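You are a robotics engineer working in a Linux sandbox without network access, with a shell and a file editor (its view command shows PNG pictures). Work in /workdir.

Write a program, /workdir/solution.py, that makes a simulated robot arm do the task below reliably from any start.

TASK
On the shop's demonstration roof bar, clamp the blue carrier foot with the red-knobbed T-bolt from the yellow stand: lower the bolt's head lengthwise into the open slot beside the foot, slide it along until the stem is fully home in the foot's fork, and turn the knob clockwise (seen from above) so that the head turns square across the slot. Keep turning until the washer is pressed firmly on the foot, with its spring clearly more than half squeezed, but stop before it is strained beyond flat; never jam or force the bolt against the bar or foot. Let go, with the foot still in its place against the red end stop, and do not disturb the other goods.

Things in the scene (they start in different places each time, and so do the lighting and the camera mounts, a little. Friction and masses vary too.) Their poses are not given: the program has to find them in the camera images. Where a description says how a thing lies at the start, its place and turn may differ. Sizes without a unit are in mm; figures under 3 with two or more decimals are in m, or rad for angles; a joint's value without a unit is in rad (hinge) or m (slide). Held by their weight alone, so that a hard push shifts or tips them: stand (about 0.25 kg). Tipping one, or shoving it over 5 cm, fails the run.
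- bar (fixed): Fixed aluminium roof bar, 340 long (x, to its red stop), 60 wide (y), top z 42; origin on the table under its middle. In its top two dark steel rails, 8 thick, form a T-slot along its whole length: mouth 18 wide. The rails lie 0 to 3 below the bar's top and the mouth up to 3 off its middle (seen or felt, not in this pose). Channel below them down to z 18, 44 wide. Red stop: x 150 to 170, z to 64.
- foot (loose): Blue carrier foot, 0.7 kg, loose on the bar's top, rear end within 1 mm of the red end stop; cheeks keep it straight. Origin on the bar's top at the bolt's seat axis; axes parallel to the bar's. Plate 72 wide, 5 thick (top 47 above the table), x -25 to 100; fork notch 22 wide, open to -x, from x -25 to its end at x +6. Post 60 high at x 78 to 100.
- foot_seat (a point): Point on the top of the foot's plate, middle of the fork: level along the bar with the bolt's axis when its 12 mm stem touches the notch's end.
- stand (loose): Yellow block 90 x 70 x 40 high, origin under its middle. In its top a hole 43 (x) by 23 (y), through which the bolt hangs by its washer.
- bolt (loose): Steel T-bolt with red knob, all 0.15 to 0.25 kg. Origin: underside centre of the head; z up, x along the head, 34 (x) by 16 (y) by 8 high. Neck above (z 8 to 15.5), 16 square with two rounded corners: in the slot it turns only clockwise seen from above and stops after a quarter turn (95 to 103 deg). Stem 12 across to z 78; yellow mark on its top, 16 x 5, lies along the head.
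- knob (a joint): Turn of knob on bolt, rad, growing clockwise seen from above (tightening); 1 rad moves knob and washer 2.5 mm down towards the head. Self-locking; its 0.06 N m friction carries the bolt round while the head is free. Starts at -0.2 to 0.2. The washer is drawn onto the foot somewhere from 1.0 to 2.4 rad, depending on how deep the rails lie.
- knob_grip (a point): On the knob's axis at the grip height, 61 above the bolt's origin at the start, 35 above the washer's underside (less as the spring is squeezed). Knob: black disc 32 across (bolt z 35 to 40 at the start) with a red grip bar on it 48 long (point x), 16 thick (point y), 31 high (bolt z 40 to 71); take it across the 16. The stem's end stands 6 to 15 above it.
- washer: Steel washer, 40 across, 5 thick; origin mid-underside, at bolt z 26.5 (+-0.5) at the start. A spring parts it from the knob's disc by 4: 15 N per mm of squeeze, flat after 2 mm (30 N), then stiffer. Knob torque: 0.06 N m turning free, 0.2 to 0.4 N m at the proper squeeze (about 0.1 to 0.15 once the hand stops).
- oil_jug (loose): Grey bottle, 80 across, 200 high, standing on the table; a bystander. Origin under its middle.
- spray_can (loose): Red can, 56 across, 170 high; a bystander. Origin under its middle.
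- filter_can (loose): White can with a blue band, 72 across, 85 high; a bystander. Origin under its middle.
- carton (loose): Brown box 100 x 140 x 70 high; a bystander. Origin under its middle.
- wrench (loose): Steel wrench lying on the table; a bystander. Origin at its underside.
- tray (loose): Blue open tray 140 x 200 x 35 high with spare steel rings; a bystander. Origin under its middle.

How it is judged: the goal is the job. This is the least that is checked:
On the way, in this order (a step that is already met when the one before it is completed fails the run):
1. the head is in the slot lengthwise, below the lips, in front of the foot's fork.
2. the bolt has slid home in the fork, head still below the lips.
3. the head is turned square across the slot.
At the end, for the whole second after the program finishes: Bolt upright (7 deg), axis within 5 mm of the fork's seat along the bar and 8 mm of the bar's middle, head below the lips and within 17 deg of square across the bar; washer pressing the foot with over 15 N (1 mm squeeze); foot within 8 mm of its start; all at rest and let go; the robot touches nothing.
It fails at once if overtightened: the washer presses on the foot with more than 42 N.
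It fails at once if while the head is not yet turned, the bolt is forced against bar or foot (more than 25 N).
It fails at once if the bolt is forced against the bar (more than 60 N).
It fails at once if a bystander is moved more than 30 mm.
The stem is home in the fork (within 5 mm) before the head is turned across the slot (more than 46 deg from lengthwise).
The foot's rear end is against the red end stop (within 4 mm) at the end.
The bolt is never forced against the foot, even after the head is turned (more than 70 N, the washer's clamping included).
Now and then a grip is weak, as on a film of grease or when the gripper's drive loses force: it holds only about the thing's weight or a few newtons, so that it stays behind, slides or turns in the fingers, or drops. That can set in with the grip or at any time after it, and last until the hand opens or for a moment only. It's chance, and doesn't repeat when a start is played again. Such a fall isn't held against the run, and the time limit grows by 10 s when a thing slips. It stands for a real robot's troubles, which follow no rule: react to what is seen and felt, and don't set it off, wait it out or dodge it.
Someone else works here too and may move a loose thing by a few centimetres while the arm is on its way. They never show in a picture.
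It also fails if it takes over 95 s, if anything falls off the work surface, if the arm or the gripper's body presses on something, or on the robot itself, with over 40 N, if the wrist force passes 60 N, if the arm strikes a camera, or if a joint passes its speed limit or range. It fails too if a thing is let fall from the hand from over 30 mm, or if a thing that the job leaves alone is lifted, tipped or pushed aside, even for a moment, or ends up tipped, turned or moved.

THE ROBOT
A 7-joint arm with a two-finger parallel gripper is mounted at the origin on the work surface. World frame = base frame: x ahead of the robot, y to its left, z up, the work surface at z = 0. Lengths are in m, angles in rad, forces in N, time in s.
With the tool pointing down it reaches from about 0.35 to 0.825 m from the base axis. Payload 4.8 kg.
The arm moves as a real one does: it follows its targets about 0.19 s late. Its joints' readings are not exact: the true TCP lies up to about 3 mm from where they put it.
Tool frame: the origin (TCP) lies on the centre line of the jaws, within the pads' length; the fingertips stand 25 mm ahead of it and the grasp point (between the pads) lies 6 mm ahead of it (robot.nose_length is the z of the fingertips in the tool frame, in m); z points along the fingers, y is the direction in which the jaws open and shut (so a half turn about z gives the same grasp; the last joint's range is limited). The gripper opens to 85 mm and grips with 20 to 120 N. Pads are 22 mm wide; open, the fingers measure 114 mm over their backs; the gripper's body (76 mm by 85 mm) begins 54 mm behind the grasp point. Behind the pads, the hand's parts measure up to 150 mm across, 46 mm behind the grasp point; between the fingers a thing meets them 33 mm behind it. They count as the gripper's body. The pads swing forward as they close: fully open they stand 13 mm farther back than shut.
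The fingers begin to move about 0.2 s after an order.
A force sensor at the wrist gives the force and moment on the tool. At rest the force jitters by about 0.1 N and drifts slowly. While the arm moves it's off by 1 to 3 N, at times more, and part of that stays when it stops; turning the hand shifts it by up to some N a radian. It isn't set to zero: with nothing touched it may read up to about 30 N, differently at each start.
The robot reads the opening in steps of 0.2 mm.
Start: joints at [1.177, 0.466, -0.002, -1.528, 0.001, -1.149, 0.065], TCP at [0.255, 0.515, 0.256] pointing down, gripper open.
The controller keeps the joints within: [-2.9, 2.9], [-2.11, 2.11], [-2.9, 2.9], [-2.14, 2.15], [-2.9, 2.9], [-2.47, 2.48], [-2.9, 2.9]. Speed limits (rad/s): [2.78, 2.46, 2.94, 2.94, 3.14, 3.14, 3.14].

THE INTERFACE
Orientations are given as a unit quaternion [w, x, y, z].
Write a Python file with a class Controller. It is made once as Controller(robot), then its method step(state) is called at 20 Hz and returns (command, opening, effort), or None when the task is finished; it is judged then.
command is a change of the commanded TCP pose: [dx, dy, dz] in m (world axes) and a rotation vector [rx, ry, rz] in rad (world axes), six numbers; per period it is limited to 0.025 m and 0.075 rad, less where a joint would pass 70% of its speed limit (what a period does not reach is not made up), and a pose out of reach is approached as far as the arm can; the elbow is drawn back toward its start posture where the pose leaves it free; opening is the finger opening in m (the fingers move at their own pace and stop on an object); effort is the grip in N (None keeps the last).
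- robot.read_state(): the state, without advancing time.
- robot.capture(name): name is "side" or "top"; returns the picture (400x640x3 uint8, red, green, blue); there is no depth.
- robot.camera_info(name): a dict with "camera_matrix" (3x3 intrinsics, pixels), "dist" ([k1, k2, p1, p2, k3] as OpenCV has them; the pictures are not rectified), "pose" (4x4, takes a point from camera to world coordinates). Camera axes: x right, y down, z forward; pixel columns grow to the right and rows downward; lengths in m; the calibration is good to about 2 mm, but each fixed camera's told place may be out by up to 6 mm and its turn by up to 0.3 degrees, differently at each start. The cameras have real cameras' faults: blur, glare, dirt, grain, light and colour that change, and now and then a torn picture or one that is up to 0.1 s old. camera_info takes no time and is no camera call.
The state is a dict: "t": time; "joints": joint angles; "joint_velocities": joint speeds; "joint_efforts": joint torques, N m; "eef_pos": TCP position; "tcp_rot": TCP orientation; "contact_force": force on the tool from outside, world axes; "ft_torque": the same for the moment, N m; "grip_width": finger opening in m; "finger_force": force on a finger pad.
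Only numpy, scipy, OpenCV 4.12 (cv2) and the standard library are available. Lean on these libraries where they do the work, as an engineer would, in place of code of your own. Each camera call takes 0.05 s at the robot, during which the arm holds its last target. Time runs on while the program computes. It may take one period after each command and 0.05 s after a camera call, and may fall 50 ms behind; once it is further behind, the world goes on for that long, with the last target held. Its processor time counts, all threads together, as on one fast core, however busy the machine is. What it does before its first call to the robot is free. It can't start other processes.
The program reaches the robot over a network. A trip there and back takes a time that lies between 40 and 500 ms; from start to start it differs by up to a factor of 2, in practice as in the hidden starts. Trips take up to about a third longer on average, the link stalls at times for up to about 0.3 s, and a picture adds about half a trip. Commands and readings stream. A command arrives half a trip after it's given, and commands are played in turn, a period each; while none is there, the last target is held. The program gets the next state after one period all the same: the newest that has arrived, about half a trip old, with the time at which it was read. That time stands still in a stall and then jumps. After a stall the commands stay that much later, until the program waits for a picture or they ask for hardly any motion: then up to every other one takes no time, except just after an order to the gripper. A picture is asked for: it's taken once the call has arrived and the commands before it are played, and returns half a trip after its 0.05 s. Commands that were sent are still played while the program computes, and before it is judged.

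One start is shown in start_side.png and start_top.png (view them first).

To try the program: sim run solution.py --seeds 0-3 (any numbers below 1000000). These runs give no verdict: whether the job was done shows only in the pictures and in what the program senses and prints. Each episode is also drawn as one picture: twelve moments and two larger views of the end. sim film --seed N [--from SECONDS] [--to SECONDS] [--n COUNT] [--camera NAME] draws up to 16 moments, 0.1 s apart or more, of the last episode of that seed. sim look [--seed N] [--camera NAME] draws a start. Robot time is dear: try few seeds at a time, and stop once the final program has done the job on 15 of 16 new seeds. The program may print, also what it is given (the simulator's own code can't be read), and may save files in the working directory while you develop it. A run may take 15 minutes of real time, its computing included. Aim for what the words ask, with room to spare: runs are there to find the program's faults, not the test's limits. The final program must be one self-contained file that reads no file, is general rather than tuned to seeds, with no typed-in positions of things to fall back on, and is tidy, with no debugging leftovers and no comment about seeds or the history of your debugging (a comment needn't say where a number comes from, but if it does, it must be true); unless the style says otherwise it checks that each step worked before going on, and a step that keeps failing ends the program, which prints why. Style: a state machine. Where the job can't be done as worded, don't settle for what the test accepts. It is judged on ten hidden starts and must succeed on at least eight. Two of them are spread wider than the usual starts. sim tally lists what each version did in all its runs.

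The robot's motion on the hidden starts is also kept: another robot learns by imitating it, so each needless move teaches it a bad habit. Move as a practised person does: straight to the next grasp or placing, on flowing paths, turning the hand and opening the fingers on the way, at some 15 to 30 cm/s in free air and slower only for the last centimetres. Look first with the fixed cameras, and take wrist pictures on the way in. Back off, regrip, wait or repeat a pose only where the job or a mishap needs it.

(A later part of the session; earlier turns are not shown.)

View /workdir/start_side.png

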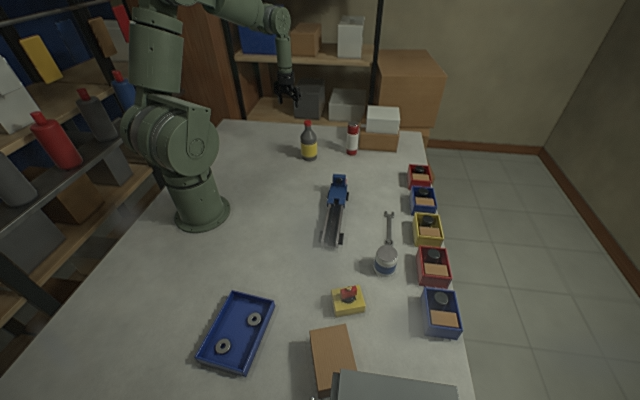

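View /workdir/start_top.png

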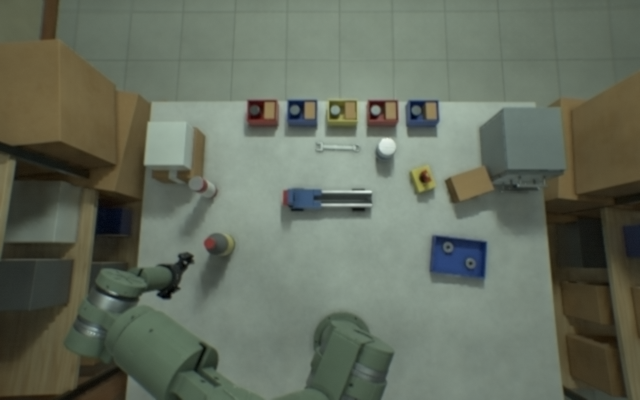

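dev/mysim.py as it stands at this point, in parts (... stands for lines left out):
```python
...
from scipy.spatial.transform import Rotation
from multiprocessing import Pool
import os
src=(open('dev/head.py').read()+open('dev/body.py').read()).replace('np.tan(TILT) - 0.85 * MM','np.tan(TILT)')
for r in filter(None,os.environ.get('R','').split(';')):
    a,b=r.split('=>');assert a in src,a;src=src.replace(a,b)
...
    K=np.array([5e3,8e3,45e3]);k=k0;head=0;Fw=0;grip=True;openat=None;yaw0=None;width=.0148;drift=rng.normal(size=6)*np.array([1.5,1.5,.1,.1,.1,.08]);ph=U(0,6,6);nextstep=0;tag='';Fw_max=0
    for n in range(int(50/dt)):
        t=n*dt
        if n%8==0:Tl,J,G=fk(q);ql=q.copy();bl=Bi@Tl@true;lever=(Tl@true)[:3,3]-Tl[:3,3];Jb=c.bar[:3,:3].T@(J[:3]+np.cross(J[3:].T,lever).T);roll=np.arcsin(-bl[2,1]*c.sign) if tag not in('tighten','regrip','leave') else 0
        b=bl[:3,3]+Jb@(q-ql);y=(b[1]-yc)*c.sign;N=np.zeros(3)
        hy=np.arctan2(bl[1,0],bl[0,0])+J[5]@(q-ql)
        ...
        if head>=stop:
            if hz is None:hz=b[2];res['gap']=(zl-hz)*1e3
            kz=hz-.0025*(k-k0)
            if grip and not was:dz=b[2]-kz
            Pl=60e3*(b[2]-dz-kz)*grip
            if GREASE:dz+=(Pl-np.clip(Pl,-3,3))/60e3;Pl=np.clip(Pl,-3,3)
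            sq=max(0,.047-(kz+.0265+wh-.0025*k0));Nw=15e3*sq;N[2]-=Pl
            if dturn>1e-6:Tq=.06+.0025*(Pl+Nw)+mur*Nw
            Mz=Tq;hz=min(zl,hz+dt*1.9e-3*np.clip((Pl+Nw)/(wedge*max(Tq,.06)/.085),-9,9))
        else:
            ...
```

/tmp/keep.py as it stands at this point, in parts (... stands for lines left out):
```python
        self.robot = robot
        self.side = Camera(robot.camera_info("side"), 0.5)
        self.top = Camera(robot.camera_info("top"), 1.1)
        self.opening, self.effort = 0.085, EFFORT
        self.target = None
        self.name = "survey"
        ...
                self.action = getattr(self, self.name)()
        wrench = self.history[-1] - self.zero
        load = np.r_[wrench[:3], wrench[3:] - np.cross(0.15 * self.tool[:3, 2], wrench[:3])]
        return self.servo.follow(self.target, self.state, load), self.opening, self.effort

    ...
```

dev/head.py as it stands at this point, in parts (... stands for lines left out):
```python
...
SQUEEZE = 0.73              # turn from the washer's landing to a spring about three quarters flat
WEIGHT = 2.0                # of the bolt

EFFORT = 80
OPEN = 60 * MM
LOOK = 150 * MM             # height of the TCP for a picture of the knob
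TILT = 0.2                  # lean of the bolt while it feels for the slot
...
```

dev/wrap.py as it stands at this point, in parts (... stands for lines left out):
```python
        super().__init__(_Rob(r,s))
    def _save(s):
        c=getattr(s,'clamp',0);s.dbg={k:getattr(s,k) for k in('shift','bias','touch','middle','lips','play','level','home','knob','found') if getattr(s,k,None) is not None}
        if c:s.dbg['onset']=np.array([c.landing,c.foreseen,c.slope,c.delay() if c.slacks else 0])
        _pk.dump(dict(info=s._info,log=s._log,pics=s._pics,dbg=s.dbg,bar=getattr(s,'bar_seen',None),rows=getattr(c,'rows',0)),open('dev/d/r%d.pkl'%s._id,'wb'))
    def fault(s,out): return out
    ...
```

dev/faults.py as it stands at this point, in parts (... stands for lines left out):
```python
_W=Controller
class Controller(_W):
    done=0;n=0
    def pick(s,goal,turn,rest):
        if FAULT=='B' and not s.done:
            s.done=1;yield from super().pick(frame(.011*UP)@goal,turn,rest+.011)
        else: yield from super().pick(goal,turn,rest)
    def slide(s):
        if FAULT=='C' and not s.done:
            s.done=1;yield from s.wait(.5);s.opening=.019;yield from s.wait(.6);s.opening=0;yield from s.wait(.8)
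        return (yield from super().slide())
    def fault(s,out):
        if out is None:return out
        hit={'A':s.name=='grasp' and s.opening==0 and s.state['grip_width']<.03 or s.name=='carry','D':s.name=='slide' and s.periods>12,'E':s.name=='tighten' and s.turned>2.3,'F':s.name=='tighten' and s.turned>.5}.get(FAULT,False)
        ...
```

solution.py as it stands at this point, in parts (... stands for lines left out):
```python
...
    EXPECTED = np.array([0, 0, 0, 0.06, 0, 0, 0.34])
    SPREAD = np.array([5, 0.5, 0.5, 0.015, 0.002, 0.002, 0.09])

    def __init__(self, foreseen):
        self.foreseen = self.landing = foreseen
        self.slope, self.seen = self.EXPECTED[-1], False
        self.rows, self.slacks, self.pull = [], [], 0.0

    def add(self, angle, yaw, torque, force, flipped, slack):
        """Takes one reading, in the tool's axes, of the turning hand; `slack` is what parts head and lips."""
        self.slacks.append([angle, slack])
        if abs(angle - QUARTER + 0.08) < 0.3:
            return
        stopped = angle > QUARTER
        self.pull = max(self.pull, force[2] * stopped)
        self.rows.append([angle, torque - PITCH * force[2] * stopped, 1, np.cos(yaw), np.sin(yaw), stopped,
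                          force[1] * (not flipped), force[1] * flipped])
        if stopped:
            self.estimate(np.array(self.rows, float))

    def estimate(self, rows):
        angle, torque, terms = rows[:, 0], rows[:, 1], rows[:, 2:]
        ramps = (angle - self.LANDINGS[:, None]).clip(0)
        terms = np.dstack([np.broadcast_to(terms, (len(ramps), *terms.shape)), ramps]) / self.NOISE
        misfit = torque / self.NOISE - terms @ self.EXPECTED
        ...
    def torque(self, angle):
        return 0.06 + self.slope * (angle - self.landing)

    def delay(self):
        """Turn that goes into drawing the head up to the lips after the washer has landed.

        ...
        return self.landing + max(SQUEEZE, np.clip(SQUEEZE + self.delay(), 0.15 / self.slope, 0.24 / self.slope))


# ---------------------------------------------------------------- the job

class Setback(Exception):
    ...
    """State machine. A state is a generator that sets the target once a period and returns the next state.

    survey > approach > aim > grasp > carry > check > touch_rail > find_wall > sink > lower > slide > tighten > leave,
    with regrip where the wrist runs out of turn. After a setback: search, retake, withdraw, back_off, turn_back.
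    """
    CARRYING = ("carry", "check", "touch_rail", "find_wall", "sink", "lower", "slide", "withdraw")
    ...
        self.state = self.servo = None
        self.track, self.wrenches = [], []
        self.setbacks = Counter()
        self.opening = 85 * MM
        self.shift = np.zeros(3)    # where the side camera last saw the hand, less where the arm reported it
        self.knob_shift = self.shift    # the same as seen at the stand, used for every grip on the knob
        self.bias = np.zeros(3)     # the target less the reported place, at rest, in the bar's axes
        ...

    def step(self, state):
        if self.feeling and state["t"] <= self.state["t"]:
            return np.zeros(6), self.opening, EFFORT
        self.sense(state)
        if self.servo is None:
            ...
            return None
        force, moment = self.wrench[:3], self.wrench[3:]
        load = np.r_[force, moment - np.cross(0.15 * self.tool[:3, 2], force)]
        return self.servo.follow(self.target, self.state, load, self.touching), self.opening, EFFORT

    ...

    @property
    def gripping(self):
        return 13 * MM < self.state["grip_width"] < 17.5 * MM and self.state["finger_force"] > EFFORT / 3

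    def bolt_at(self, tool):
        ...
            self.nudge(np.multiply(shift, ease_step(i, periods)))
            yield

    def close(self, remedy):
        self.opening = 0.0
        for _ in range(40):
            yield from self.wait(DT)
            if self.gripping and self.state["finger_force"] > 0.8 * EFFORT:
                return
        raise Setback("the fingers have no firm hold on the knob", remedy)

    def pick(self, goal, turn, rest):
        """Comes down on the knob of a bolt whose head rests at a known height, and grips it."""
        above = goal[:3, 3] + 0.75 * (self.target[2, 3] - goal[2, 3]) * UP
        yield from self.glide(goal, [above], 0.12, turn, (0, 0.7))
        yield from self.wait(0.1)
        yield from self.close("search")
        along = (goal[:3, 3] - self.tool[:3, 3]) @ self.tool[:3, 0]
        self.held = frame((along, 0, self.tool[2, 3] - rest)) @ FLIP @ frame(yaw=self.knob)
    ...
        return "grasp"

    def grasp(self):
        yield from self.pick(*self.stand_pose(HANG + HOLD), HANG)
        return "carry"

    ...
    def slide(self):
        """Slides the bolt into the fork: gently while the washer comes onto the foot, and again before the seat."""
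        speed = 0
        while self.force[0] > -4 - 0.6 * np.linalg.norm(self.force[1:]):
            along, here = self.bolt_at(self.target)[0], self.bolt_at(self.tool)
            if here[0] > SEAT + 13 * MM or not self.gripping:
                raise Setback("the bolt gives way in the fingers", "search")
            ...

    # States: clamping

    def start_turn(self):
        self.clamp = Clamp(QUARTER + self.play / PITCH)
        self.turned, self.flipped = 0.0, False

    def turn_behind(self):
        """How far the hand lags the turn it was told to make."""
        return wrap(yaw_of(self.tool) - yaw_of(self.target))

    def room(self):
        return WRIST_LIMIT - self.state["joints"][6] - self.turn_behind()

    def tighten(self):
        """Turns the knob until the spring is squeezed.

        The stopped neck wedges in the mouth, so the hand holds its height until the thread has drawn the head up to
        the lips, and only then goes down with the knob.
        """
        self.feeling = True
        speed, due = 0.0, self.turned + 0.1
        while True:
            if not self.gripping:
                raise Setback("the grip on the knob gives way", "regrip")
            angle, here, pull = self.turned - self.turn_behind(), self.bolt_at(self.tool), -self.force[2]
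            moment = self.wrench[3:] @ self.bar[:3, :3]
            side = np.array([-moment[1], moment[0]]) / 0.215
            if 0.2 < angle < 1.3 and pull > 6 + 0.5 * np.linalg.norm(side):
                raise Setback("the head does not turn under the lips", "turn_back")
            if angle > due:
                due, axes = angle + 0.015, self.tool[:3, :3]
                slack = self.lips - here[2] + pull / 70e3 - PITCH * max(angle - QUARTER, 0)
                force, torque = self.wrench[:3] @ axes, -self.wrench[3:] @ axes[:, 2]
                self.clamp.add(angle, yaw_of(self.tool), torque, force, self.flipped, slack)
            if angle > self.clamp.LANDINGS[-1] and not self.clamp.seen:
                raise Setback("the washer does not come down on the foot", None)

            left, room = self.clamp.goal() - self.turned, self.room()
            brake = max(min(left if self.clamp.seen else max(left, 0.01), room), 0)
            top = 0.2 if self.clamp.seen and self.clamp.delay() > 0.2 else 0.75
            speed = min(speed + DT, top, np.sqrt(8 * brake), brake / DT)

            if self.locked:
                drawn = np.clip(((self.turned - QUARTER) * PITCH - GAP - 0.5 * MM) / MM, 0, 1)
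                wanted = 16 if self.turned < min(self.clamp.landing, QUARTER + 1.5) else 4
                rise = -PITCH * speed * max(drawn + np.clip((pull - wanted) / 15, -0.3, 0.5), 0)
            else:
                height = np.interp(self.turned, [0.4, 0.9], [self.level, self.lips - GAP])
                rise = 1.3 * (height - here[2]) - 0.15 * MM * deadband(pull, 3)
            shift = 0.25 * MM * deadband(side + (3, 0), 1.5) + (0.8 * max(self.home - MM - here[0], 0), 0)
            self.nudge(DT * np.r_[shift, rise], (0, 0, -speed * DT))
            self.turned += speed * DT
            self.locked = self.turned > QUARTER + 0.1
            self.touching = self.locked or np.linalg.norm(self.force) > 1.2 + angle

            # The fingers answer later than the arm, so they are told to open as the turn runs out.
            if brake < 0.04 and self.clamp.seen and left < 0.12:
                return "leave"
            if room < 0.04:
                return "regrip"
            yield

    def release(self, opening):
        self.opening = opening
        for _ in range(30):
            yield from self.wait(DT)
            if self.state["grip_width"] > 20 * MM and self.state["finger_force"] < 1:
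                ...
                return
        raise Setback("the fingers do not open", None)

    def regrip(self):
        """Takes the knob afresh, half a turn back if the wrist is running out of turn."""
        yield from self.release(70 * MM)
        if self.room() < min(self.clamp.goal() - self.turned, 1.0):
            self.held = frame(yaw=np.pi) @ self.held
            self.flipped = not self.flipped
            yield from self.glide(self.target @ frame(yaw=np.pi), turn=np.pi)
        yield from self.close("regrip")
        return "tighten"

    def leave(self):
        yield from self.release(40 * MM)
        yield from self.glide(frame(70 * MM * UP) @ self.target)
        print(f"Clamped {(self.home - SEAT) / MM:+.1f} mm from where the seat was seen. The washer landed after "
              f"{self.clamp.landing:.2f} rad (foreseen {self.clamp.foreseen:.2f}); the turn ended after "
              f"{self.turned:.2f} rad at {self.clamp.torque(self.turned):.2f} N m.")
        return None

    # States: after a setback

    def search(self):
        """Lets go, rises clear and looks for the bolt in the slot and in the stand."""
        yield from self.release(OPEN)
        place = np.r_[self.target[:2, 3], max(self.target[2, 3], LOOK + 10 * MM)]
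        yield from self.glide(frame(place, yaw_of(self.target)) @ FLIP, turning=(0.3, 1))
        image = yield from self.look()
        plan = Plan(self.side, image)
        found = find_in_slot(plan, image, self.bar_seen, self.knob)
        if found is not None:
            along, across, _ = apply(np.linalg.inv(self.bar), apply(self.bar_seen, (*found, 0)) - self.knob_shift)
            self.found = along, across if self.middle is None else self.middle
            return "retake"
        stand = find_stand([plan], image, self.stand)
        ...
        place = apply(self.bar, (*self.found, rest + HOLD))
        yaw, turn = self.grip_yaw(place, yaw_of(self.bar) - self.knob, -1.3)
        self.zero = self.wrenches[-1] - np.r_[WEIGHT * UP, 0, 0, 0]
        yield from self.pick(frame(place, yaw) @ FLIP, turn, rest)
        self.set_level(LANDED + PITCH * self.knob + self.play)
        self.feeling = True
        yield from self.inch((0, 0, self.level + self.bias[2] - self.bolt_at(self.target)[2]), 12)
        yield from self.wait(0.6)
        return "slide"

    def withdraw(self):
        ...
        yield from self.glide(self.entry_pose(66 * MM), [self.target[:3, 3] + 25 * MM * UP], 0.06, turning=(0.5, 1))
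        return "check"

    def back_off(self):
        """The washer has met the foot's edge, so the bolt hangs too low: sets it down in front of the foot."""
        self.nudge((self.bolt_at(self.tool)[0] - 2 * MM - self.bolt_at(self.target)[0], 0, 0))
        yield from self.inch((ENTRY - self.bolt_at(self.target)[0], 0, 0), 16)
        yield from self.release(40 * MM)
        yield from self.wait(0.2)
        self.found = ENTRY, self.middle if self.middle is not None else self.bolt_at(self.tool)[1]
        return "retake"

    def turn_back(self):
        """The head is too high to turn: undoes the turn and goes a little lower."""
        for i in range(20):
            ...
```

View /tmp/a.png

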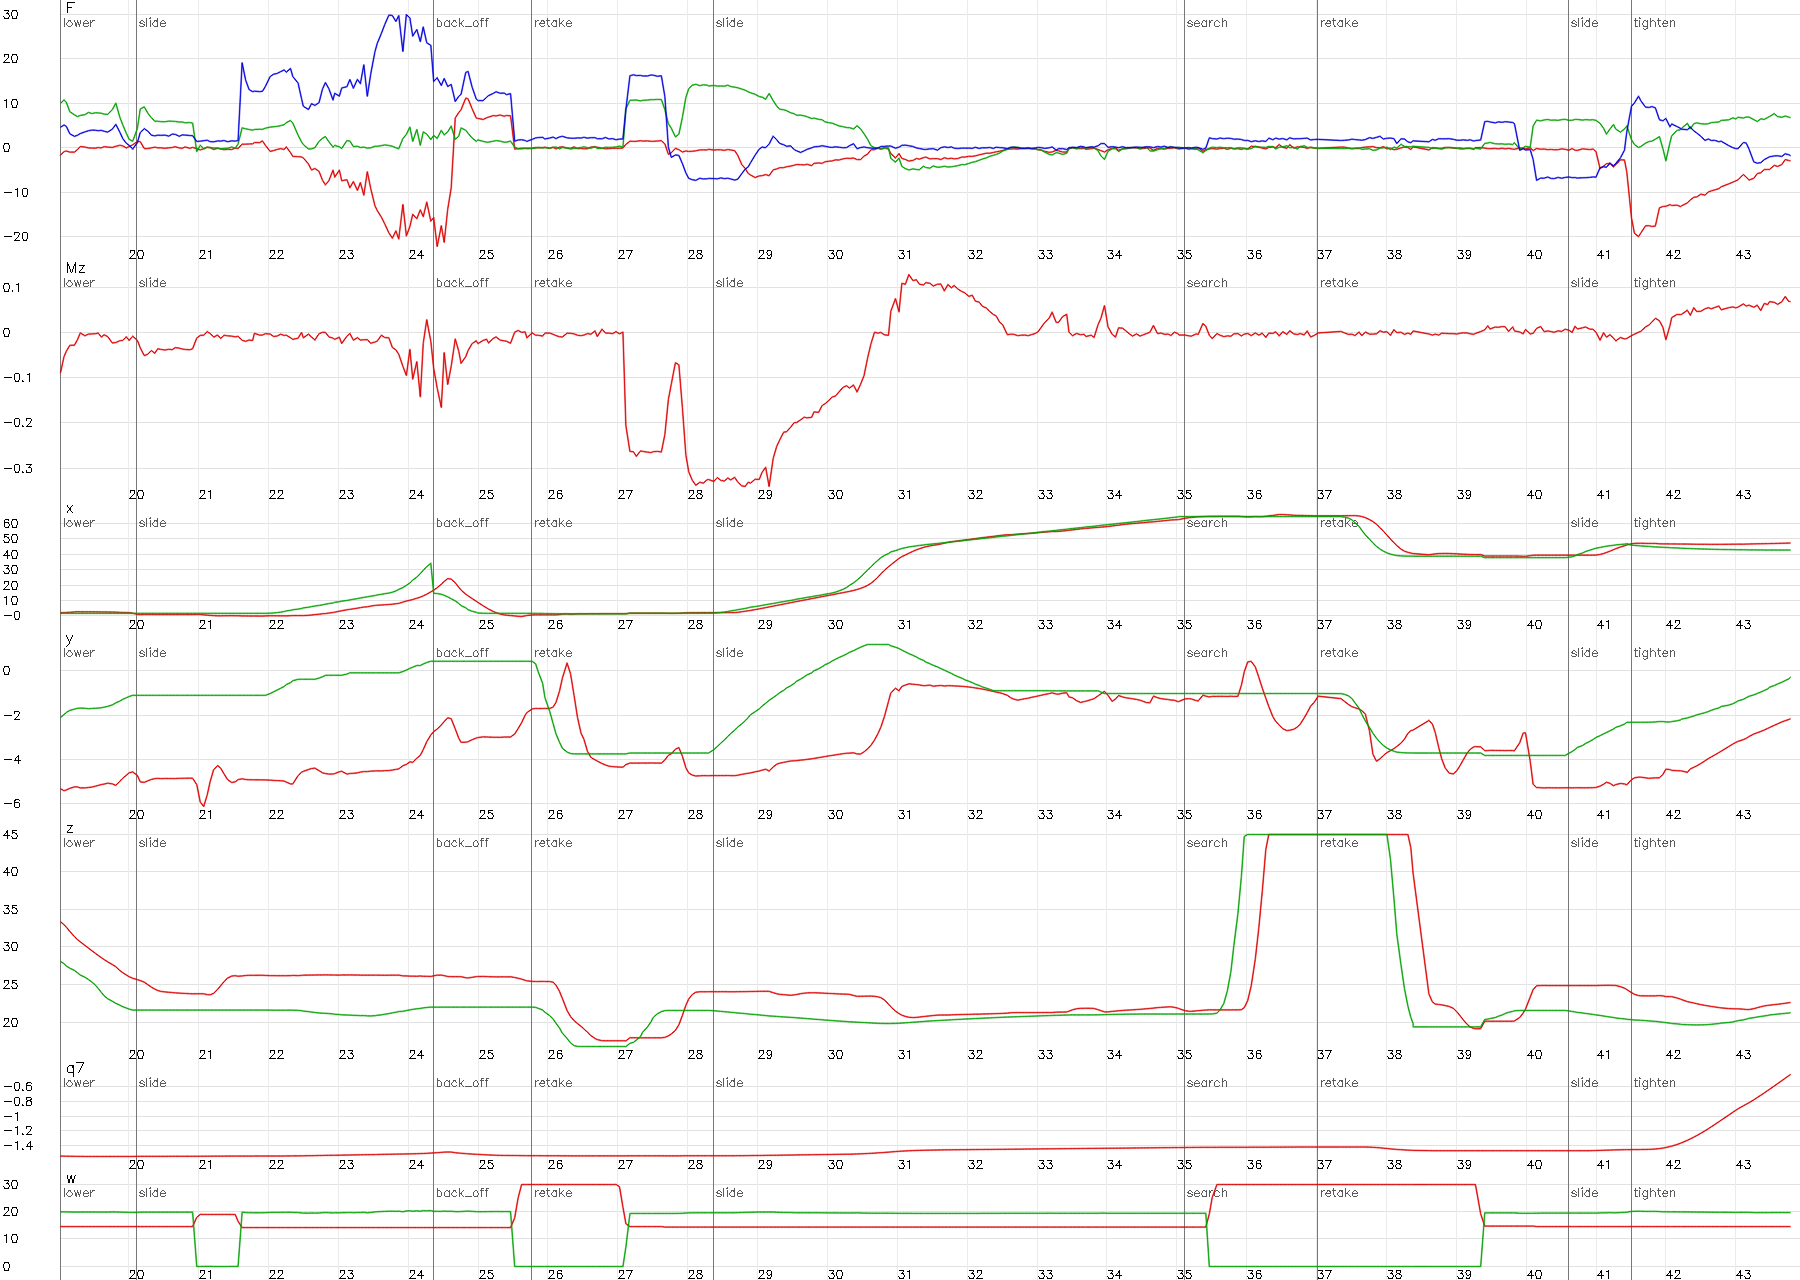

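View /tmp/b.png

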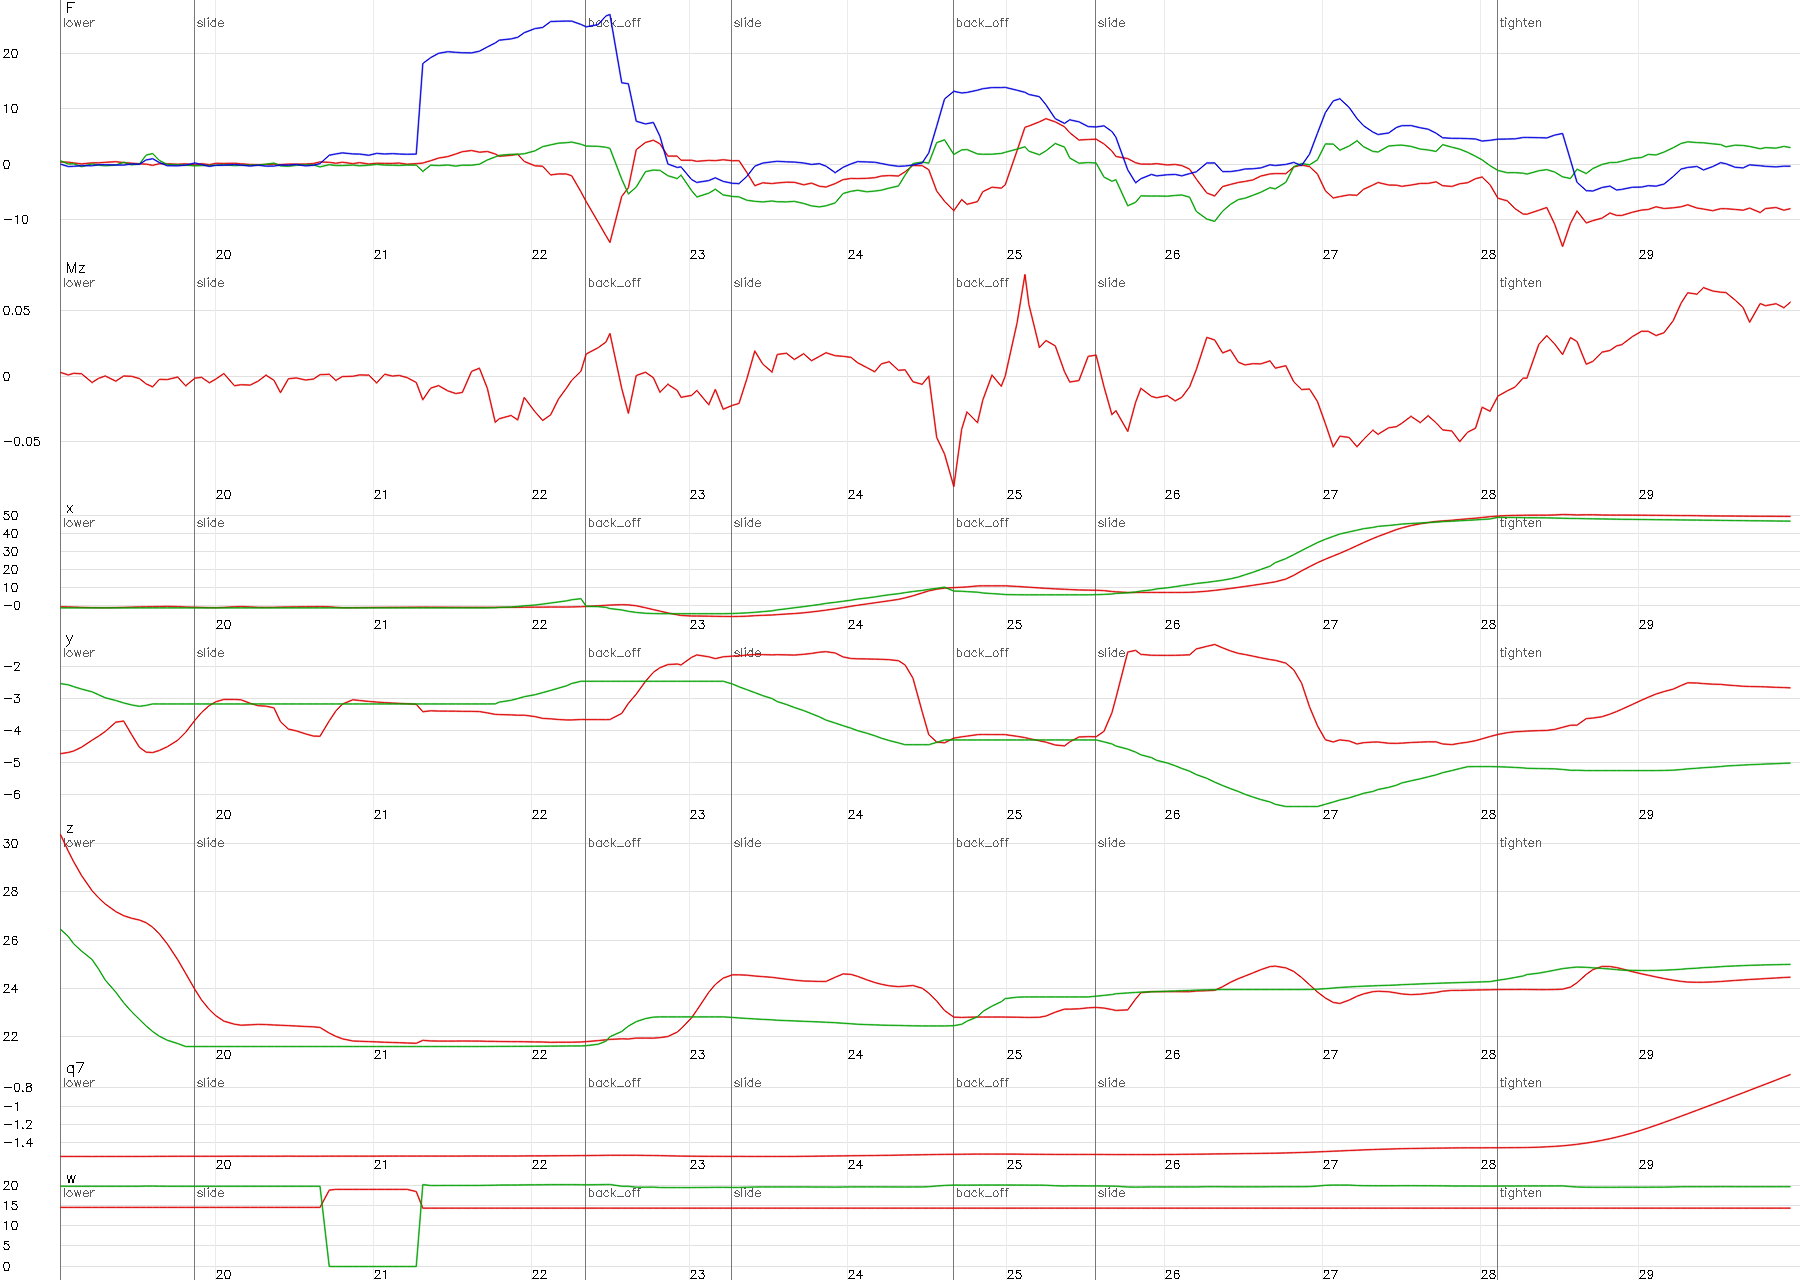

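```bash
cd /workdir; export OMP_NUM_THREADS=1; python3 - <<'E'
s=open('dev/body.py').read()
def rep(a,b):
    global s
    assert a in s,a
    s=s.replace(a,b)
def between(a,b,new):
    global s
    i=s.index(a);j=s.index(b,i) if b else len(s)
    s=s[:i]+new+s[j:]
between("    def __init__(self, foreseen):","    def estimate(self",'''    def __init__(self, foreseen):
        self.foreseen = self.landing = foreseen
        self.slope, self.seen = self.EXPECTED[-1], False
        self.rows = []

    def add(self, yaw, torque, angle=0.0, force=(0, 0, 0), flipped=False):
        """Takes one reading in the tool's axes: of the turning hand, or without an angle of the open one."""
        if abs(angle - QUARTER + 0.08) < 0.3:
            return
        stopped = angle > QUARTER
        self.rows.append([angle, torque - PITCH * force[2] * stopped, 1, np.cos(yaw), np.sin(yaw), stopped,
                          force[1] * (not flipped), force[1] * flipped])
        if stopped:
            self.estimate(np.array(self.rows, float))

    def forget_landing(self):
        self.rows = [row for row in self.rows if row[0] < self.landing - 0.1]
        self.landing, self.seen = self.foreseen, False

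''')
between("    def delay(self):","# ---------------------------------------------------------------- the job",'''    def goal(self, delay=0.0):
        """Angle at which the spring is properly squeezed, which takes at least 0.2 N m."""
        return self.landing + max(SQUEEZE + delay, 0.14 / self.slope * self.seen)


''')
rep("self.opening = 85 * MM\n","self.opening, self.effort = 85 * MM, FIRM\n")
rep("self.opening, EFFORT","self.opening, self.effort")
rep('> EFFORT / 3','> GENTLE / 2')
rep('''    def close(self, remedy):
        self.opening = 0.0
''','''    def close(self, effort, remedy):
        self.opening, self.effort = 0.0, effort
''')
rep("0.8 * EFFORT","0.8 * effort")
rep("def pick(self, goal, turn, rest):","def pick(self, goal, turn, rest, effort):")
rep('self.close("search")','self.close(effort, "search")')
rep("self.stand_pose(HANG + HOLD), HANG)","self.stand_pose(HANG + HOLD), HANG, FIRM)")
rep("FLIP, turn, rest)","FLIP, turn, rest, GENTLE)")
rep("        yield from self.wait(0.6)\n","        self.effort = FIRM\n        yield from self.wait(0.6)\n")
rep("""        while self.force[0] > -4 - 0.6 * np.linalg.norm(self.force[1:]):
""","""        while self.force[0] > -4 - 0.6 * np.linalg.norm(self.force[1:]) and self.force[2] < 8 + 0.7 * abs(self.force[1]):
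""")
between("    def start_turn(self):","    def turn_behind",'''    def start_turn(self):
        self.clamp = Clamp(QUARTER + self.play / PITCH)
        self.turned, self.flipped, self.lifted = 0.0, False, False
        self.slacks, self.most_pull = [], 0.0

    def knob_torque(self):
        return -self.wrench[3:] @ self.tool[:3, 2]

    def delay(self):
        """Turn that is still needed to draw the head up to the lips when the washer lands.

        The hand's height tells it, unless the knob has slid in the fingers; then the hand has felt no pull, or the
        landing comes too early for the depth at which the rails were felt.
        """
        if self.lifted or not self.clamp.seen:
            return 0.0
        if self.most_pull < 5 or self.clamp.landing < self.clamp.foreseen - 0.45:
            return np.inf
        return max(np.interp(self.clamp.landing, *np.transpose(self.slacks)) - 0.2 * MM, 0) / PITCH

''')
between("    def tighten(self):","    def release(",'''    def tighten(self):
        """Turns the knob until the spring is squeezed."""
        self.feeling = True
        speed, due = 0.0, self.turned + 0.1
        while True:
            if not self.gripping:
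                raise Setback("the grip on the knob gives way", "regrip")
            angle, here, pull = self.turned - self.turn_behind(), self.bolt_at(self.tool), -self.force[2]
            side = np.cross(self.wrench[3:] @ self.bar[:3, :3], -UP)[:2] / 0.215
            if 0.2 < angle < 1.3 and pull > 6 + 0.5 * np.linalg.norm(side):
                raise Setback("the head does not turn under the lips", "turn_back")
            if angle > due:
                due = angle + 0.015
                self.clamp.add(yaw_of(self.tool), self.knob_torque(), angle, self.wrench[:3] @ self.tool[:3, :3], self.flipped)
                self.slacks.append((angle, self.lips - here[2] + pull / 70e3 - PITCH * max(angle - QUARTER, 0)))
                self.most_pull = max(self.most_pull, pull * (angle > QUARTER))
            if angle > self.clamp.LANDINGS[-1] and not self.clamp.seen:
                raise Setback("the washer does not come down on the foot", None)
            if self.delay() > 0.3:
                self.clamp.forget_landing()
                raise Setback("the washer has landed before the head is up at the lips", "regrip")

            left, room = self.clamp.goal(self.delay()) - self.turned, self.room()
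            brake = max(min(left if self.clamp.seen else max(left, 0.01), room), 0)
            speed = min(speed + DT, 0.75, np.sqrt(8 * brake), brake / DT)
            shift = 0.25 * MM * deadband(side + (3, 0), 1.5) + (0.8 * max(self.home - MM - here[0], 0), 0)
            self.nudge(DT * np.r_[shift, self.rise(speed, here[2], pull)], (0, 0, -speed * DT))
            self.turned += speed * DT
            self.locked = self.lifted or self.turned > QUARTER + 0.1
            self.touching = self.locked or np.linalg.norm(self.force) > 1.2 + angle

            # The fingers answer later than the arm, so they are told to open as the turn runs out.
            if brake < 0.04 and self.clamp.seen and left < 0.12:
                return "leave"
            if room < 0.04:
                return "regrip"
            yield

    def rise(self, speed, height, pull):
        """Upward speed of the turning hand.

        While the head turns it is kept just under the lips. Once stopped, its neck wedges in the mouth: the hand then
        holds its height until the thread has drawn the head up against that friction, and goes down with the knob.
        """
        if not self.locked:
            wanted = np.interp(self.turned, [0.4, 0.9], [self.level, self.lips - GAP])
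            return 1.3 * (wanted - height) - 0.15 * MM * deadband(pull, 3)
        drawn = 1 if self.lifted else np.clip(((self.turned - QUARTER) * PITCH - GAP - 0.5 * MM) / MM, 0, 1)
        wanted = 16 if self.turned < min(self.clamp.landing, QUARTER + 1.5) else 4
        return -PITCH * speed * max(drawn + np.clip((pull - wanted) / 15, -0.3, 0.5), 0)

''')
between("    def regrip(self):","    def leave(",'''    def regrip(self):
        """Takes the knob afresh, half a turn back if the wrist is running out of turn."""
        rewind = self.room() < min(self.clamp.goal() - self.turned, 1.0)
        yield from self.release(70 * MM if rewind else 30 * MM)
        if rewind:
            self.held, self.flipped = frame(yaw=np.pi) @ self.held, not self.flipped
        for _ in self.glide(self.target @ frame(yaw=np.pi), turn=np.pi) if rewind else self.wait(0.4):
            self.clamp.add(yaw_of(self.tool), self.knob_torque())
            yield
        yield from self.close(GENTLE, "regrip")
        return "tighten" if self.clamp.seen else "lift"

    def lift(self):
        """A bolt that was let go unclamped has sunk onto its washer: lifts it back to the lips, or nearly if the
        head has yet to turn."""
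        self.feeling = True
        start = self.bolt_at(self.tool)[2]
        if self.turned < 1.5:
            self.set_level(start + self.play)
            yield from self.inch((self.level - start) * UP, 12)
            yield from self.wait(0.4)
            return "tighten"
        while self.force[2] > -6:
            if self.bolt_at(self.tool)[2] > start + self.play + 4 * MM:
                raise Setback("the head is not felt against the lips", "regrip")
            self.nudge(1.5 * MM * DT * UP)
            yield
        self.lifted = self.locked = True
        return "tighten"

''')
between("    def back_off(self):","    def turn_back",'''    def back_off(self):
        """The bolt hangs too low or askew to go on: takes it off what it has met, so that it can be gripped anew."""
        self.nudge((self.bolt_at(self.tool)[0] - 4 * MM - self.bolt_at(self.target)[0], 0, 0))
        yield from self.wait(0.3)
        return "search"

''')
rep("with regrip where the wrist runs out of turn. After a setback: search, retake, withdraw, back_off, turn_back.","with regrip (and lift) where the wrist runs out of turn or the knob slips. After other setbacks: search, retake,\n    withdraw, back_off and turn_back.")
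open('dev/body.py','w').write(s)
s=open('dev/head.py').read()
rep("EFFORT = 80\n","FIRM = 80                   # grip for carrying and sliding\nGENTLE = 40                 # grip on a bolt that stands in the slot: closing pads push it down\n")
open('dev/head.py','w').write(s)
s=open('dev/wrap.py').read();rep("c.delay() if c.slacks else 0","min(s.delay(),9)");open('dev/wrap.py','w').write(s)
s=open('dev/faults.py').read()
rep("def pick(s,goal,turn,rest):","def pick(s,goal,turn,rest,e):");rep("rest+.011)","rest+.011,e)");rep("pick(goal,turn,rest)\n","pick(goal,turn,rest,e)\n")
rep("s.opening=0;yield from s.wait(.8)","s.opening=0;s.effort=25;yield from s.wait(.8);s.effort=80 if 0 else 25")
rep("    def fault(","    def lift(s):\n        return (yield from super().lift())\n    def fault(")
open('dev/faults.py','w').write(s)
s=open('dev/mysim.py').read()
rep("if GREASE:dz","if GREASE and not c.setbacks:dz")
rep("('tighten','regrip','leave') else 0","('tighten','regrip','leave','lift') else 0")
rep("if grip and not was:dz=b[2]-kz","if not grip and sq==0:hz-=dt*.01\n            if grip and not was:dz=b[2]-kz")
rep("if dturn>1e-6:Tq=","if not grip:Tq=0\n            if dturn>1e-6 and grip:Tq=")
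open('dev/mysim.py','w').write(s)
E
grep -n EFFORT dev/body.py; sh dev/mk; python3 dev/mysim.py 0-95 none | sed "s/'zmax.*'peak2'/'peak2'/"; echo; GREASE=1 python3 dev/mysim.py 0-47 none | sed "s/{.*'peak2'/ /"; SLID=2 python3 dev/mysim.py 0-47 none q
```

```text
27 {'peak': 10.4, 'peak2': 31.2, 'peakat': 'sink', 'peak2at': 'tighten', 'gap': 1.2, 'wedge': 16.1, 'play': 5.6, 'true': 40.4, 'cl': '[3.85 4.05 0.31 4.58]', 'why': '{}', 't': 24.5, 'end': 'leave', 'x': 0.5, 'sq': 1.2, 'fw': 18.4, 'grips': 1.0, 'sb': 0.0}
35 {'peak': 18.2, 'peak2': 22.3, 'peakat': 'sink', 'peak2at': 'leave', 'gap': 1.0, 'wedge': 11.0, 'play': 4.0, 'true': 34.1, 'cl': '[3.4  3.16 0.27 4.13]', 'why': '{}', 't': 20.4, 'end': 'leave', 'x': 2.4, 'sq': 1.8, 'fw': 26.8, 'grips': 0.0, 'sb': 0.0}
42 {'peak': 11.5, 'peak2': 41.5, 'peakat': 'sink', 'peak2at': 'regrip', 'gap': 2.1, 'wedge': 18.5, 'play': 2.5, 'true': 27.6, 'cl': '[2.42 2.53 0.2  3.23]', 'why': "{'the washer has landed before the head is up at the lips': 1}", 't': 22.5, 'end': 'leave', 'x': -1.4, 'sq': 1.1, 'fw': 17.1, 'grips': 0.0, 'sb': 1.0}
peak [ 8.89 10.22 12.23 14.69 18.16]
peak2 [14.98 18.87 22.2  30.47 41.48]
zmax [-2.14 -1.7  -0.92 -0.09  0.59]
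zmin [-0.51  0.52  1.31  2.2   3.41]
t [18.75 19.65 20.8  25.45 27.1 ]
x [-1.83 -0.32  0.52  2.07  2.44]
sq [1.14 1.67 1.75 1.8  1.95]
fw [17.09 25.03 26.18 27.03 29.18]
grips [0. 0. 0. 1. 1.]

0  : 12.5, 'peakat': 'find_wall', 'peak2at': 'leave', 'gap': 1.0, 'wedge': 23.4, 'play': 3.9, 'true': 33.2, 'cl': '[3.16 3.36 0.36 3.89]', 'why': '{}', 't': 21.7, 'end': 'leave', 'x': 1.7, 'sq': 1.4, 'fw': 20.5, 'grips': 0.0, 'sb': 0.0}
1  : 30.0, 'peakat': 'lower', 'peak2at': 'leave', 'gap': 1.3, 'wedge': 16.2, 'play': 2.9, 'true': 28.8, 'cl': '[2.87 2.72 0.27 3.59]', 'why': "{'the washer has landed before the head is up at the lips': 1}", 't': 21.8, 'end': 'leave', 'x': -1.7, 'sq': 1.7, 'fw': 25.4, 'grips': 0.0, 'sb': 1.0}
3  : 8.2, 'peakat': 'sink', 'peak2at': 'leave', 'gap': 1.1, 'wedge': 23.5, 'play': 4.5, 'true': 35.2, 'cl': '[3.32 3.13 0.24 4.04]', 'why': '{}', 't': 19.9, 'end': 'leave', 'x': 0.4, 'sq': 1.3, 'fw': 18.8, 'grips': 0.0, 'sb': 0.0}
4  : 15.3, 'peakat': 'sink', 'peak2at': 'leave', 'gap': 0.8, 'wedge': 27.7, 'play': 3.0, 'true': 29.2, 'cl': '[2.72 2.85 0.36 3.44]', 'why': '{}', 't': 19.8, 'end': 'leave', 'x': 2.2, 'sq': 1.3, 'fw': 19.6, 'grips': 0.0, 'sb': 0.0}
5  : 25.7, 'peakat': 'find_wall', 'peak2at': 'regrip', 'gap': 1.0, 'wedge': 26.3, 'play': 4.9, 'true': 36.7, 'cl': '[3.56 3.17 0.27 4.28]', 'why': "{'the washer has landed before the head is up at the lips': 1}", 't': 34.0, 'end': 'leave', 'x': 0.4, 'sq': 1.4, 'fw': 21.5, 'grips': 1.0, 'sb': 1.0}
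6  : 10.6, 'peakat': 'lower', 'peak2at': 'leave', 'gap': 1.0, 'wedge': 25.1, 'play': 3.4, 'true': 30.3, 'cl': '[2.74 3.04 0.2  3.47]', 'why': '{}', 't': 19.6, 'end': 'leave', 'x': 1.3, 'sq': 1.1, 'fw': 16.4, 'grips': 0.0, 'sb': 0.0}
8  : 16.8, 'peakat': 'lower', 'peak2at': 'regrip', 'gap': 1.0, 'wedge': 24.8, 'play': 4.4, 'true': 34.3, 'cl': '[3.44 3.4  0.32 4.17]', 'why': "{'the washer has landed before the head is up at the lips': 1}", 't': 25.0, 'end': 'leave', 'x': -0.3, 'sq': 1.8, 'fw': 26.5, 'grips': 1.0, 'sb': 1.0}
9  : 40.1, 'peakat': 'lower', 'peak2at': 'leave', 'gap': 1.1, 'wedge': 27.7, 'play': 3.6, 'true': 31.2, 'cl': '[3.05 2.86 0.28 3.78]', 'why': "{'the washer has landed before the head is up at the lips': 1}", 't': 23.4, 'end': 'leave', 'x': 0.2, 'sq': 1.6, 'fw': 23.9, 'grips': 0.0, 'sb': 1.0}
10  : 13.5, 'peakat': 'sink', 'peak2at': 'tighten', 'gap': 0.9, 'wedge': 25.1, 'play': 4.0, 'true': 33.5, 'cl': '[3.2  3.01 0.24 3.93]', 'why': '{}', 't': 21.2, 'end': 'leave', 'x': 2.1, 'sq': 1.4, 'fw': 20.8, 'grips': 0.0, 'sb': 0.0}
12  : 23.4, 'peakat': 'lower', 'peak2at': 'tighten', 'gap': 1.3, 'wedge': 18.1, 'play': 3.4, 'true': 30.4, 'cl': '[2.98 2.9  0.29 3.7 ]', 'why': "{'the washer has landed before the head is up at the lips': 1}", 't': 20.9, 'end': 'leave', 'x': -1.4, 'sq': 1.6, 'fw': 23.5, 'grips': 0.0, 'sb': 1.0}
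13  : 34.1, 'peakat': 'find_wall', 'peak2at': 'tighten', 'gap': 1.3, 'wedge': 24.9, 'play': 3.3, 'true': 29.7, 'cl': '[2.93 2.74 0.3  3.65]', 'why': "{'the washer has landed before the head is up at the lips': 1}", 't': 22.2, 'end': 'leave', 'x': -0.9, 'sq': 1.6, 'fw': 24.1, 'grips': 0.0, 'sb': 1.0}
14  : 25.2, 'peakat': 'lower', 'peak2at': 'regrip', 'gap': 1.1, 'wedge': 17.8, 'play': 3.7, 'true': 32.1, 'cl': '[3.13 2.95 0.26 3.86]', 'why': "{'the washer has landed before the head is up at the lips': 1}", 't': 22.8, 'end': 'leave', 'x': -0.4, 'sq': 1.6, 'fw': 23.5, 'grips': 0.0, 'sb': 1.0}
15  : 26.9, 'peakat': 'lower', 'peak2at': 'leave', 'gap': 1.1, 'wedge': 11.3, 'play': 3.4, 'true': 30.9, 'cl': '[3.07 2.84 0.33 3.79]', 'why': "{'the washer has landed before the head is up at the lips': 1}", 't': 22.8, 'end': 'leave', 'x': 1.5, 'sq': 1.7, 'fw': 25.1, 'grips': 0.0, 'sb': 1.0}
16  : 31.1, 'peakat': 'find_wall', 'peak2at': 'tighten', 'gap': 1.0, 'wedge': 27.3, 'play': 3.2, 'true': 29.5, 'cl': '[2.91 2.73 0.34 3.63]', 'why': "{'the washer has landed before the head is up at the lips': 1}", 't': 23.2, 'end': 'leave', 'x': -0.8, 'sq': 1.6, 'fw': 24.6, 'grips': 0.0, 'sb': 1.0}
17  : 27.2, 'peakat': 'sink', 'peak2at': 'tighten', 'gap': 1.3, 'wedge': 25.1, 'play': 3.6, 'true': 31.3, 'cl': '[3.11 3.2  0.33 3.84]', 'why': "{'the washer has landed before the head is up at the lips': 1}", 't': 22.4, 'end': 'leave', 'x': -1.3, 'sq': 1.7, 'fw': 25.2, 'grips': 0.0, 'sb': 1.0}
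18  : 28.2, 'peakat': 'lower', 'peak2at': 'tighten', 'gap': 1.1, 'wedge': 27.1, 'play': 2.9, 'true': 29.3, 'cl': '[2.94 3.06 0.41 3.66]', 'why': "{'the washer has landed before the head is up at the lips': 1}", 't': 21.5, 'end': 'leave', 'x': -0.5, 'sq': 1.8, 'fw': 26.3, 'grips': 0.0, 'sb': 1.0}
19  : 11.0, 'peakat': 'lower', 'peak2at': 'leave', 'gap': 1.2, 'wedge': 23.1, 'play': 3.3, 'true': 30.5, 'cl': '[2.76 2.82 0.27 3.48]', 'why': '{}', 't': 20.9, 'end': 'leave', 'x': 1.8, 'sq': 1.0, 'fw': 17.6, 'grips': 0.0, 'sb': 0.0}
20  : 17.5, 'peakat': 'sink', 'peak2at': 'tighten', 'gap': 1.1, 'wedge': 11.9, 'play': 5.7, 'true': 40.0, 'cl': '[4.01 3.79 0.4  4.74]', 'why': "{'the head is not felt against the lips': 1}", 't': 34.0, 'end': 'leave', 'x': -1.5, 'sq': 1.7, 'fw': 25.9, 'grips': 1.0, 'sb': 1.0}
21  : 14.9, 'peakat': 'sink', 'peak2at': 'leave', 'gap': 1.0, 'wedge': 25.5, 'play': 4.3, 'true': 35.0, 'cl': '[3.32 3.29 0.22 4.05]', 'why': '{}', 't': 20.6, 'end': 'leave', 'x': 1.7, 'sq': 1.3, 'fw': 20.1, 'grips': 0.0, 'sb': 0.0}
22  : 19.4, 'peakat': 'lower', 'peak2at': 'leave', 'gap': 1.2, 'wedge': 14.7, 'play': 3.7, 'true': 32.0, 'cl': '[3.12 2.92 0.29 3.85]', 'why': "{'the washer has landed before the head is up at the lips': 1}", 't': 24.6, 'end': 'leave', 'x': -0.1, 'sq': 1.5, 'fw': 22.7, 'grips': 0.0, 'sb': 1.0}
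24  : 36.9, 'peakat': 'sink', 'peak2at': 'tighten', 'gap': 1.1, 'wedge': 24.6, 'play': 3.1, 'true': 30.2, 'cl': '[3.07 2.78 0.28 3.79]', 'why': "{'the washer has landed before the head is up at the lips': 1}", 't': 23.4, 'end': 'leave', 'x': -1.5, 'sq': 1.8, 'fw': 27.5, 'grips': 0.0, 'sb': 1.0}
25  : 21.4, 'peakat': 'lower', 'peak2at': 'tighten', 'gap': 1.2, 'wedge': 13.5, 'play': 2.2, 'true': 25.7, 'cl': '[2.45 2.53 0.29 3.17]', 'why': "{'the washer has landed before the head is up at the lips': 1}", 't': 21.8, 'end': 'leave', 'x': -1.1, 'sq': 1.4, 'fw': 21.1, 'grips': 0.0, 'sb': 1.0}
26  : 37.0, 'peakat': 'lower', 'peak2at': 'leave', 'gap': 1.0, 'wedge': 14.4, 'play': 3.5, 'true': 32.0, 'cl': '[3.16 3.17 0.33 3.89]', 'why': "{'the washer has landed before the head is up at the lips': 1}", 't': 21.6, 'end': 'leave', 'x': -0.3, 'sq': 1.7, 'fw': 24.9, 'grips': 0.0, 'sb': 1.0}
28  : 23.0, 'peakat': 'sink', 'peak2at': 'tighten', 'gap': 1.1, 'wedge': 27.4, 'play': 2.4, 'true': 27.3, 'cl': '[2.67 2.53 0.27 3.4 ]', 'why': "{'the washer has landed before the head is up at the lips': 1}", 't': 22.4, 'end': 'leave', 'x': -0.6, 'sq': 1.6, 'fw': 23.5, 'grips': 0.0, 'sb': 1.0}
29  : 31.4, 'peakat': 'sink', 'peak2at': 'leave', 'gap': 0.9, 'wedge': 21.7, 'play': 3.9, 'true': 33.5, 'cl': '[3.24 3.29 0.35 3.98]', 'why': "{'the washer has landed before the head is up at the lips': 1}", 't': 22.0, 'end': 'leave', 'x': -0.5, 'sq': 1.5, 'fw': 22.3, 'grips': 0.0, 'sb': 1.0}
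32  : 10.3, 'peakat': 'lower', 'peak2at': 'leave', 'gap': 1.2, 'wedge': 17.9, 'play': 2.6, 'true': 27.9, 'cl': '[2.46 2.68 0.23 3.19]', 'why': '{}', 't': 20.3, 'end': 'leave', 'x': 0.9, 'sq': 0.9, 'fw': 16.2, 'grips': 0.0, 'sb': 0.0}
33  : 26.3, 'peakat': 'sink', 'peak2at': 'leave', 'gap': 1.1, 'wedge': 11.3, 'play': 4.0, 'true': 32.6, 'cl': '[3.18 3.16 0.36 3.92]', 'why': "{'the washer has landed before the head is up at the lips': 1}", 't': 22.3, 'end': 'leave', 'x': 0.2, 'sq': 1.6, 'fw': 23.9, 'grips': 0.0, 'sb': 1.0}
34  : 37.4, 'peakat': 'find_wall', 'peak2at': 'tighten', 'gap': 1.2, 'wedge': 25.8, 'play': 3.2, 'true': 30.4, 'cl': '[3.02 2.71 0.39 3.74]', 'why': "{'the washer has landed before the head is up at the lips': 1}", 't': 23.7, 'end': 'leave', 'x': -1.3, 'sq': 1.7, 'fw': 25.1, 'grips': 0.0, 'sb': 1.0}
35  : 22.1, 'peakat': 'sink', 'peak2at': 'regrip', 'gap': 1.0, 'wedge': 11.0, 'play': 4.0, 'true': 34.1, 'cl': '[3.45 3.16 0.28 4.17]', 'why': "{'the washer has landed before the head is up at the lips': 1}", 't': 23.1, 'end': 'leave', 'x': 0.2, 'sq': 1.9, 'fw': 28.0, 'grips': 0.0, 'sb': 1.0}
36  : 28.5, 'peakat': 'sink', 'peak2at': 'leave', 'gap': 1.0, 'wedge': 14.7, 'play': 3.8, 'true': 32.6, 'cl': '[3.29 3.29 0.33 4.02]', 'why': "{'the washer has landed before the head is up at the lips': 1}", 't': 22.5, 'end': 'leave', 'x': -1.8, 'sq': 1.8, 'fw': 27.6, 'grips': 0.0, 'sb': 1.0}
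37  : 22.9, 'peakat': 'lower', 'peak2at': 'tighten', 'gap': 1.1, 'wedge': 23.0, 'play': 2.1, 'true': 25.1, 'cl': '[2.49 2.53 0.29 3.21]', 'why': "{'the washer has landed before the head is up at the lips': 1}", 't': 20.6, 'end': 'leave', 'x': -1.7, 'sq': 1.6, 'fw': 24.6, 'grips': 0.0, 'sb': 1.0}
38  : 49.4, 'peakat': 'sink', 'peak2at': 'leave', 'gap': 0.8, 'wedge': 17.8, 'play': 3.4, 'true': 31.4, 'cl': '[3.11 3.09 0.32 3.84]', 'why': "{'the washer has landed before the head is up at the lips': 1}", 't': 22.0, 'end': 'leave', 'x': -1.3, 'sq': 1.7, 'fw': 25.6, 'grips': 0.0, 'sb': 1.0}
40  : 40.7, 'peakat': 'sink', 'peak2at': 'leave', 'gap': 0.9, 'wedge': 11.8, 'play': 4.3, 'true': 34.6, 'cl': '[3.5  3.4  0.3  4.23]', 'why': "{'the washer has landed before the head is up at the lips': 1}", 't': 23.2, 'end': 'leave', 'x': 0.2, 'sq': 1.9, 'fw': 27.8, 'grips': 0.0, 'sb': 1.0}
41  : 20.1, 'peakat': 'lower', 'peak2at': 'tighten', 'gap': 0.9, 'wedge': 21.1, 'play': 4.1, 'true': 33.4, 'cl': '[3.19 3.14 0.36 3.92]', 'why': "{'the washer has landed before the head is up at the lips': 1}", 't': 24.6, 'end': 'leave', 'x': 0.2, 'sq': 1.4, 'fw': 20.8, 'grips': 1.0, 'sb': 1.0}
42  : 28.7, 'peakat': 'sink', 'peak2at': 'regrip', 'gap': 2.1, 'wedge': 18.5, 'play': 2.5, 'true': 27.6, 'cl': '[2.25 2.53 0.21 3.02]', 'why': "{'the washer has landed before the head is up at the lips': 1}", 't': 22.0, 'end': 'leave', 'x': -1.4, 'sq': 0.6, 'fw': 14.8, 'grips': 0.0, 'sb': 1.0}
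43  : 27.7, 'peakat': 'lower', 'peak2at': 'tighten', 'gap': 1.0, 'wedge': 18.2, 'play': 2.4, 'true': 26.4, 'cl': '[2.66 2.77 0.32 3.39]', 'why': "{'the washer has landed before the head is up at the lips': 1}", 't': 20.6, 'end': 'leave', 'x': -3.0, 'sq': 1.8, 'fw': 27.0, 'grips': 0.0, 'sb': 1.0}
44  : 35.9, 'peakat': 'find_wall', 'peak2at': 'regrip', 'gap': 1.1, 'wedge': 23.2, 'play': 4.6, 'true': 36.4, 'cl': '[3.53 3.53 0.35 4.37]', 'why': "{'the washer has landed before the head is up at the lips': 1}", 't': 28.8, 'end': 'leave', 'x': -0.6, 'sq': 1.7, 'fw': 26.0, 'grips': 1.0, 'sb': 1.0}
45  : 31.3, 'peakat': 'sink', 'gap': 0.5, 'peak2at': 'leave', 'wedge': 27.4, 'play': 2.7, 'true': 28.6, 'cl': '[2.75 2.7  0.36 3.47]', 'why': "{'the washer has landed before the head is up at the lips': 1}", 't': 23.4, 'end': 'leave', 'x': -0.4, 'sq': 1.5, 'fw': 22.4, 'grips': 0.0, 'sb': 1.0}
46  : 7.1, 'peakat': 'lower', 'peak2at': 'tighten', 'gap': 1.2, 'wedge': 23.4, 'play': 3.9, 'true': 33.3, 'cl': '[3.07 3.13 0.19 3.8 ]', 'why': '{}', 't': 20.1, 'end': 'leave', 'x': 0.8, 'sq': 1.1, 'fw': 16.9, 'grips': 0.0, 'sb': 0.0}
peak [ 9.67 10.32 12.21 14.66 18.16]
peak2 [ 7.14 10.65 22.46 36.96 49.43]
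zmax [-2.04 -1.75 -0.95 -0.02  0.59]
zmin [-0.32  0.4   1.01  2.19  2.98]
t [19.2  20.23 22.4  26.12 34.  ]
x [-2.97 -1.47 -0.29  1.72  2.24]
sq [0.58 1.22 1.63 1.79 1.87]
fw [14.76 18.47 24.49 26.84 27.98]
grips [0. 0. 0. 1. 1.]
None 
  sb 37 gap [0.  1.1 1.4] peak [13.  18.6 23.3] z [-1.1 -0.4] [-0.   2.2] p2 [23. 37. 51.] fw 36 sq [-2.05  1.85  2.22] x -40.3 t 24.3 {'lower': 3, 'find_wall': 7, 'sink': 3, 'touch_rail': 2}
```

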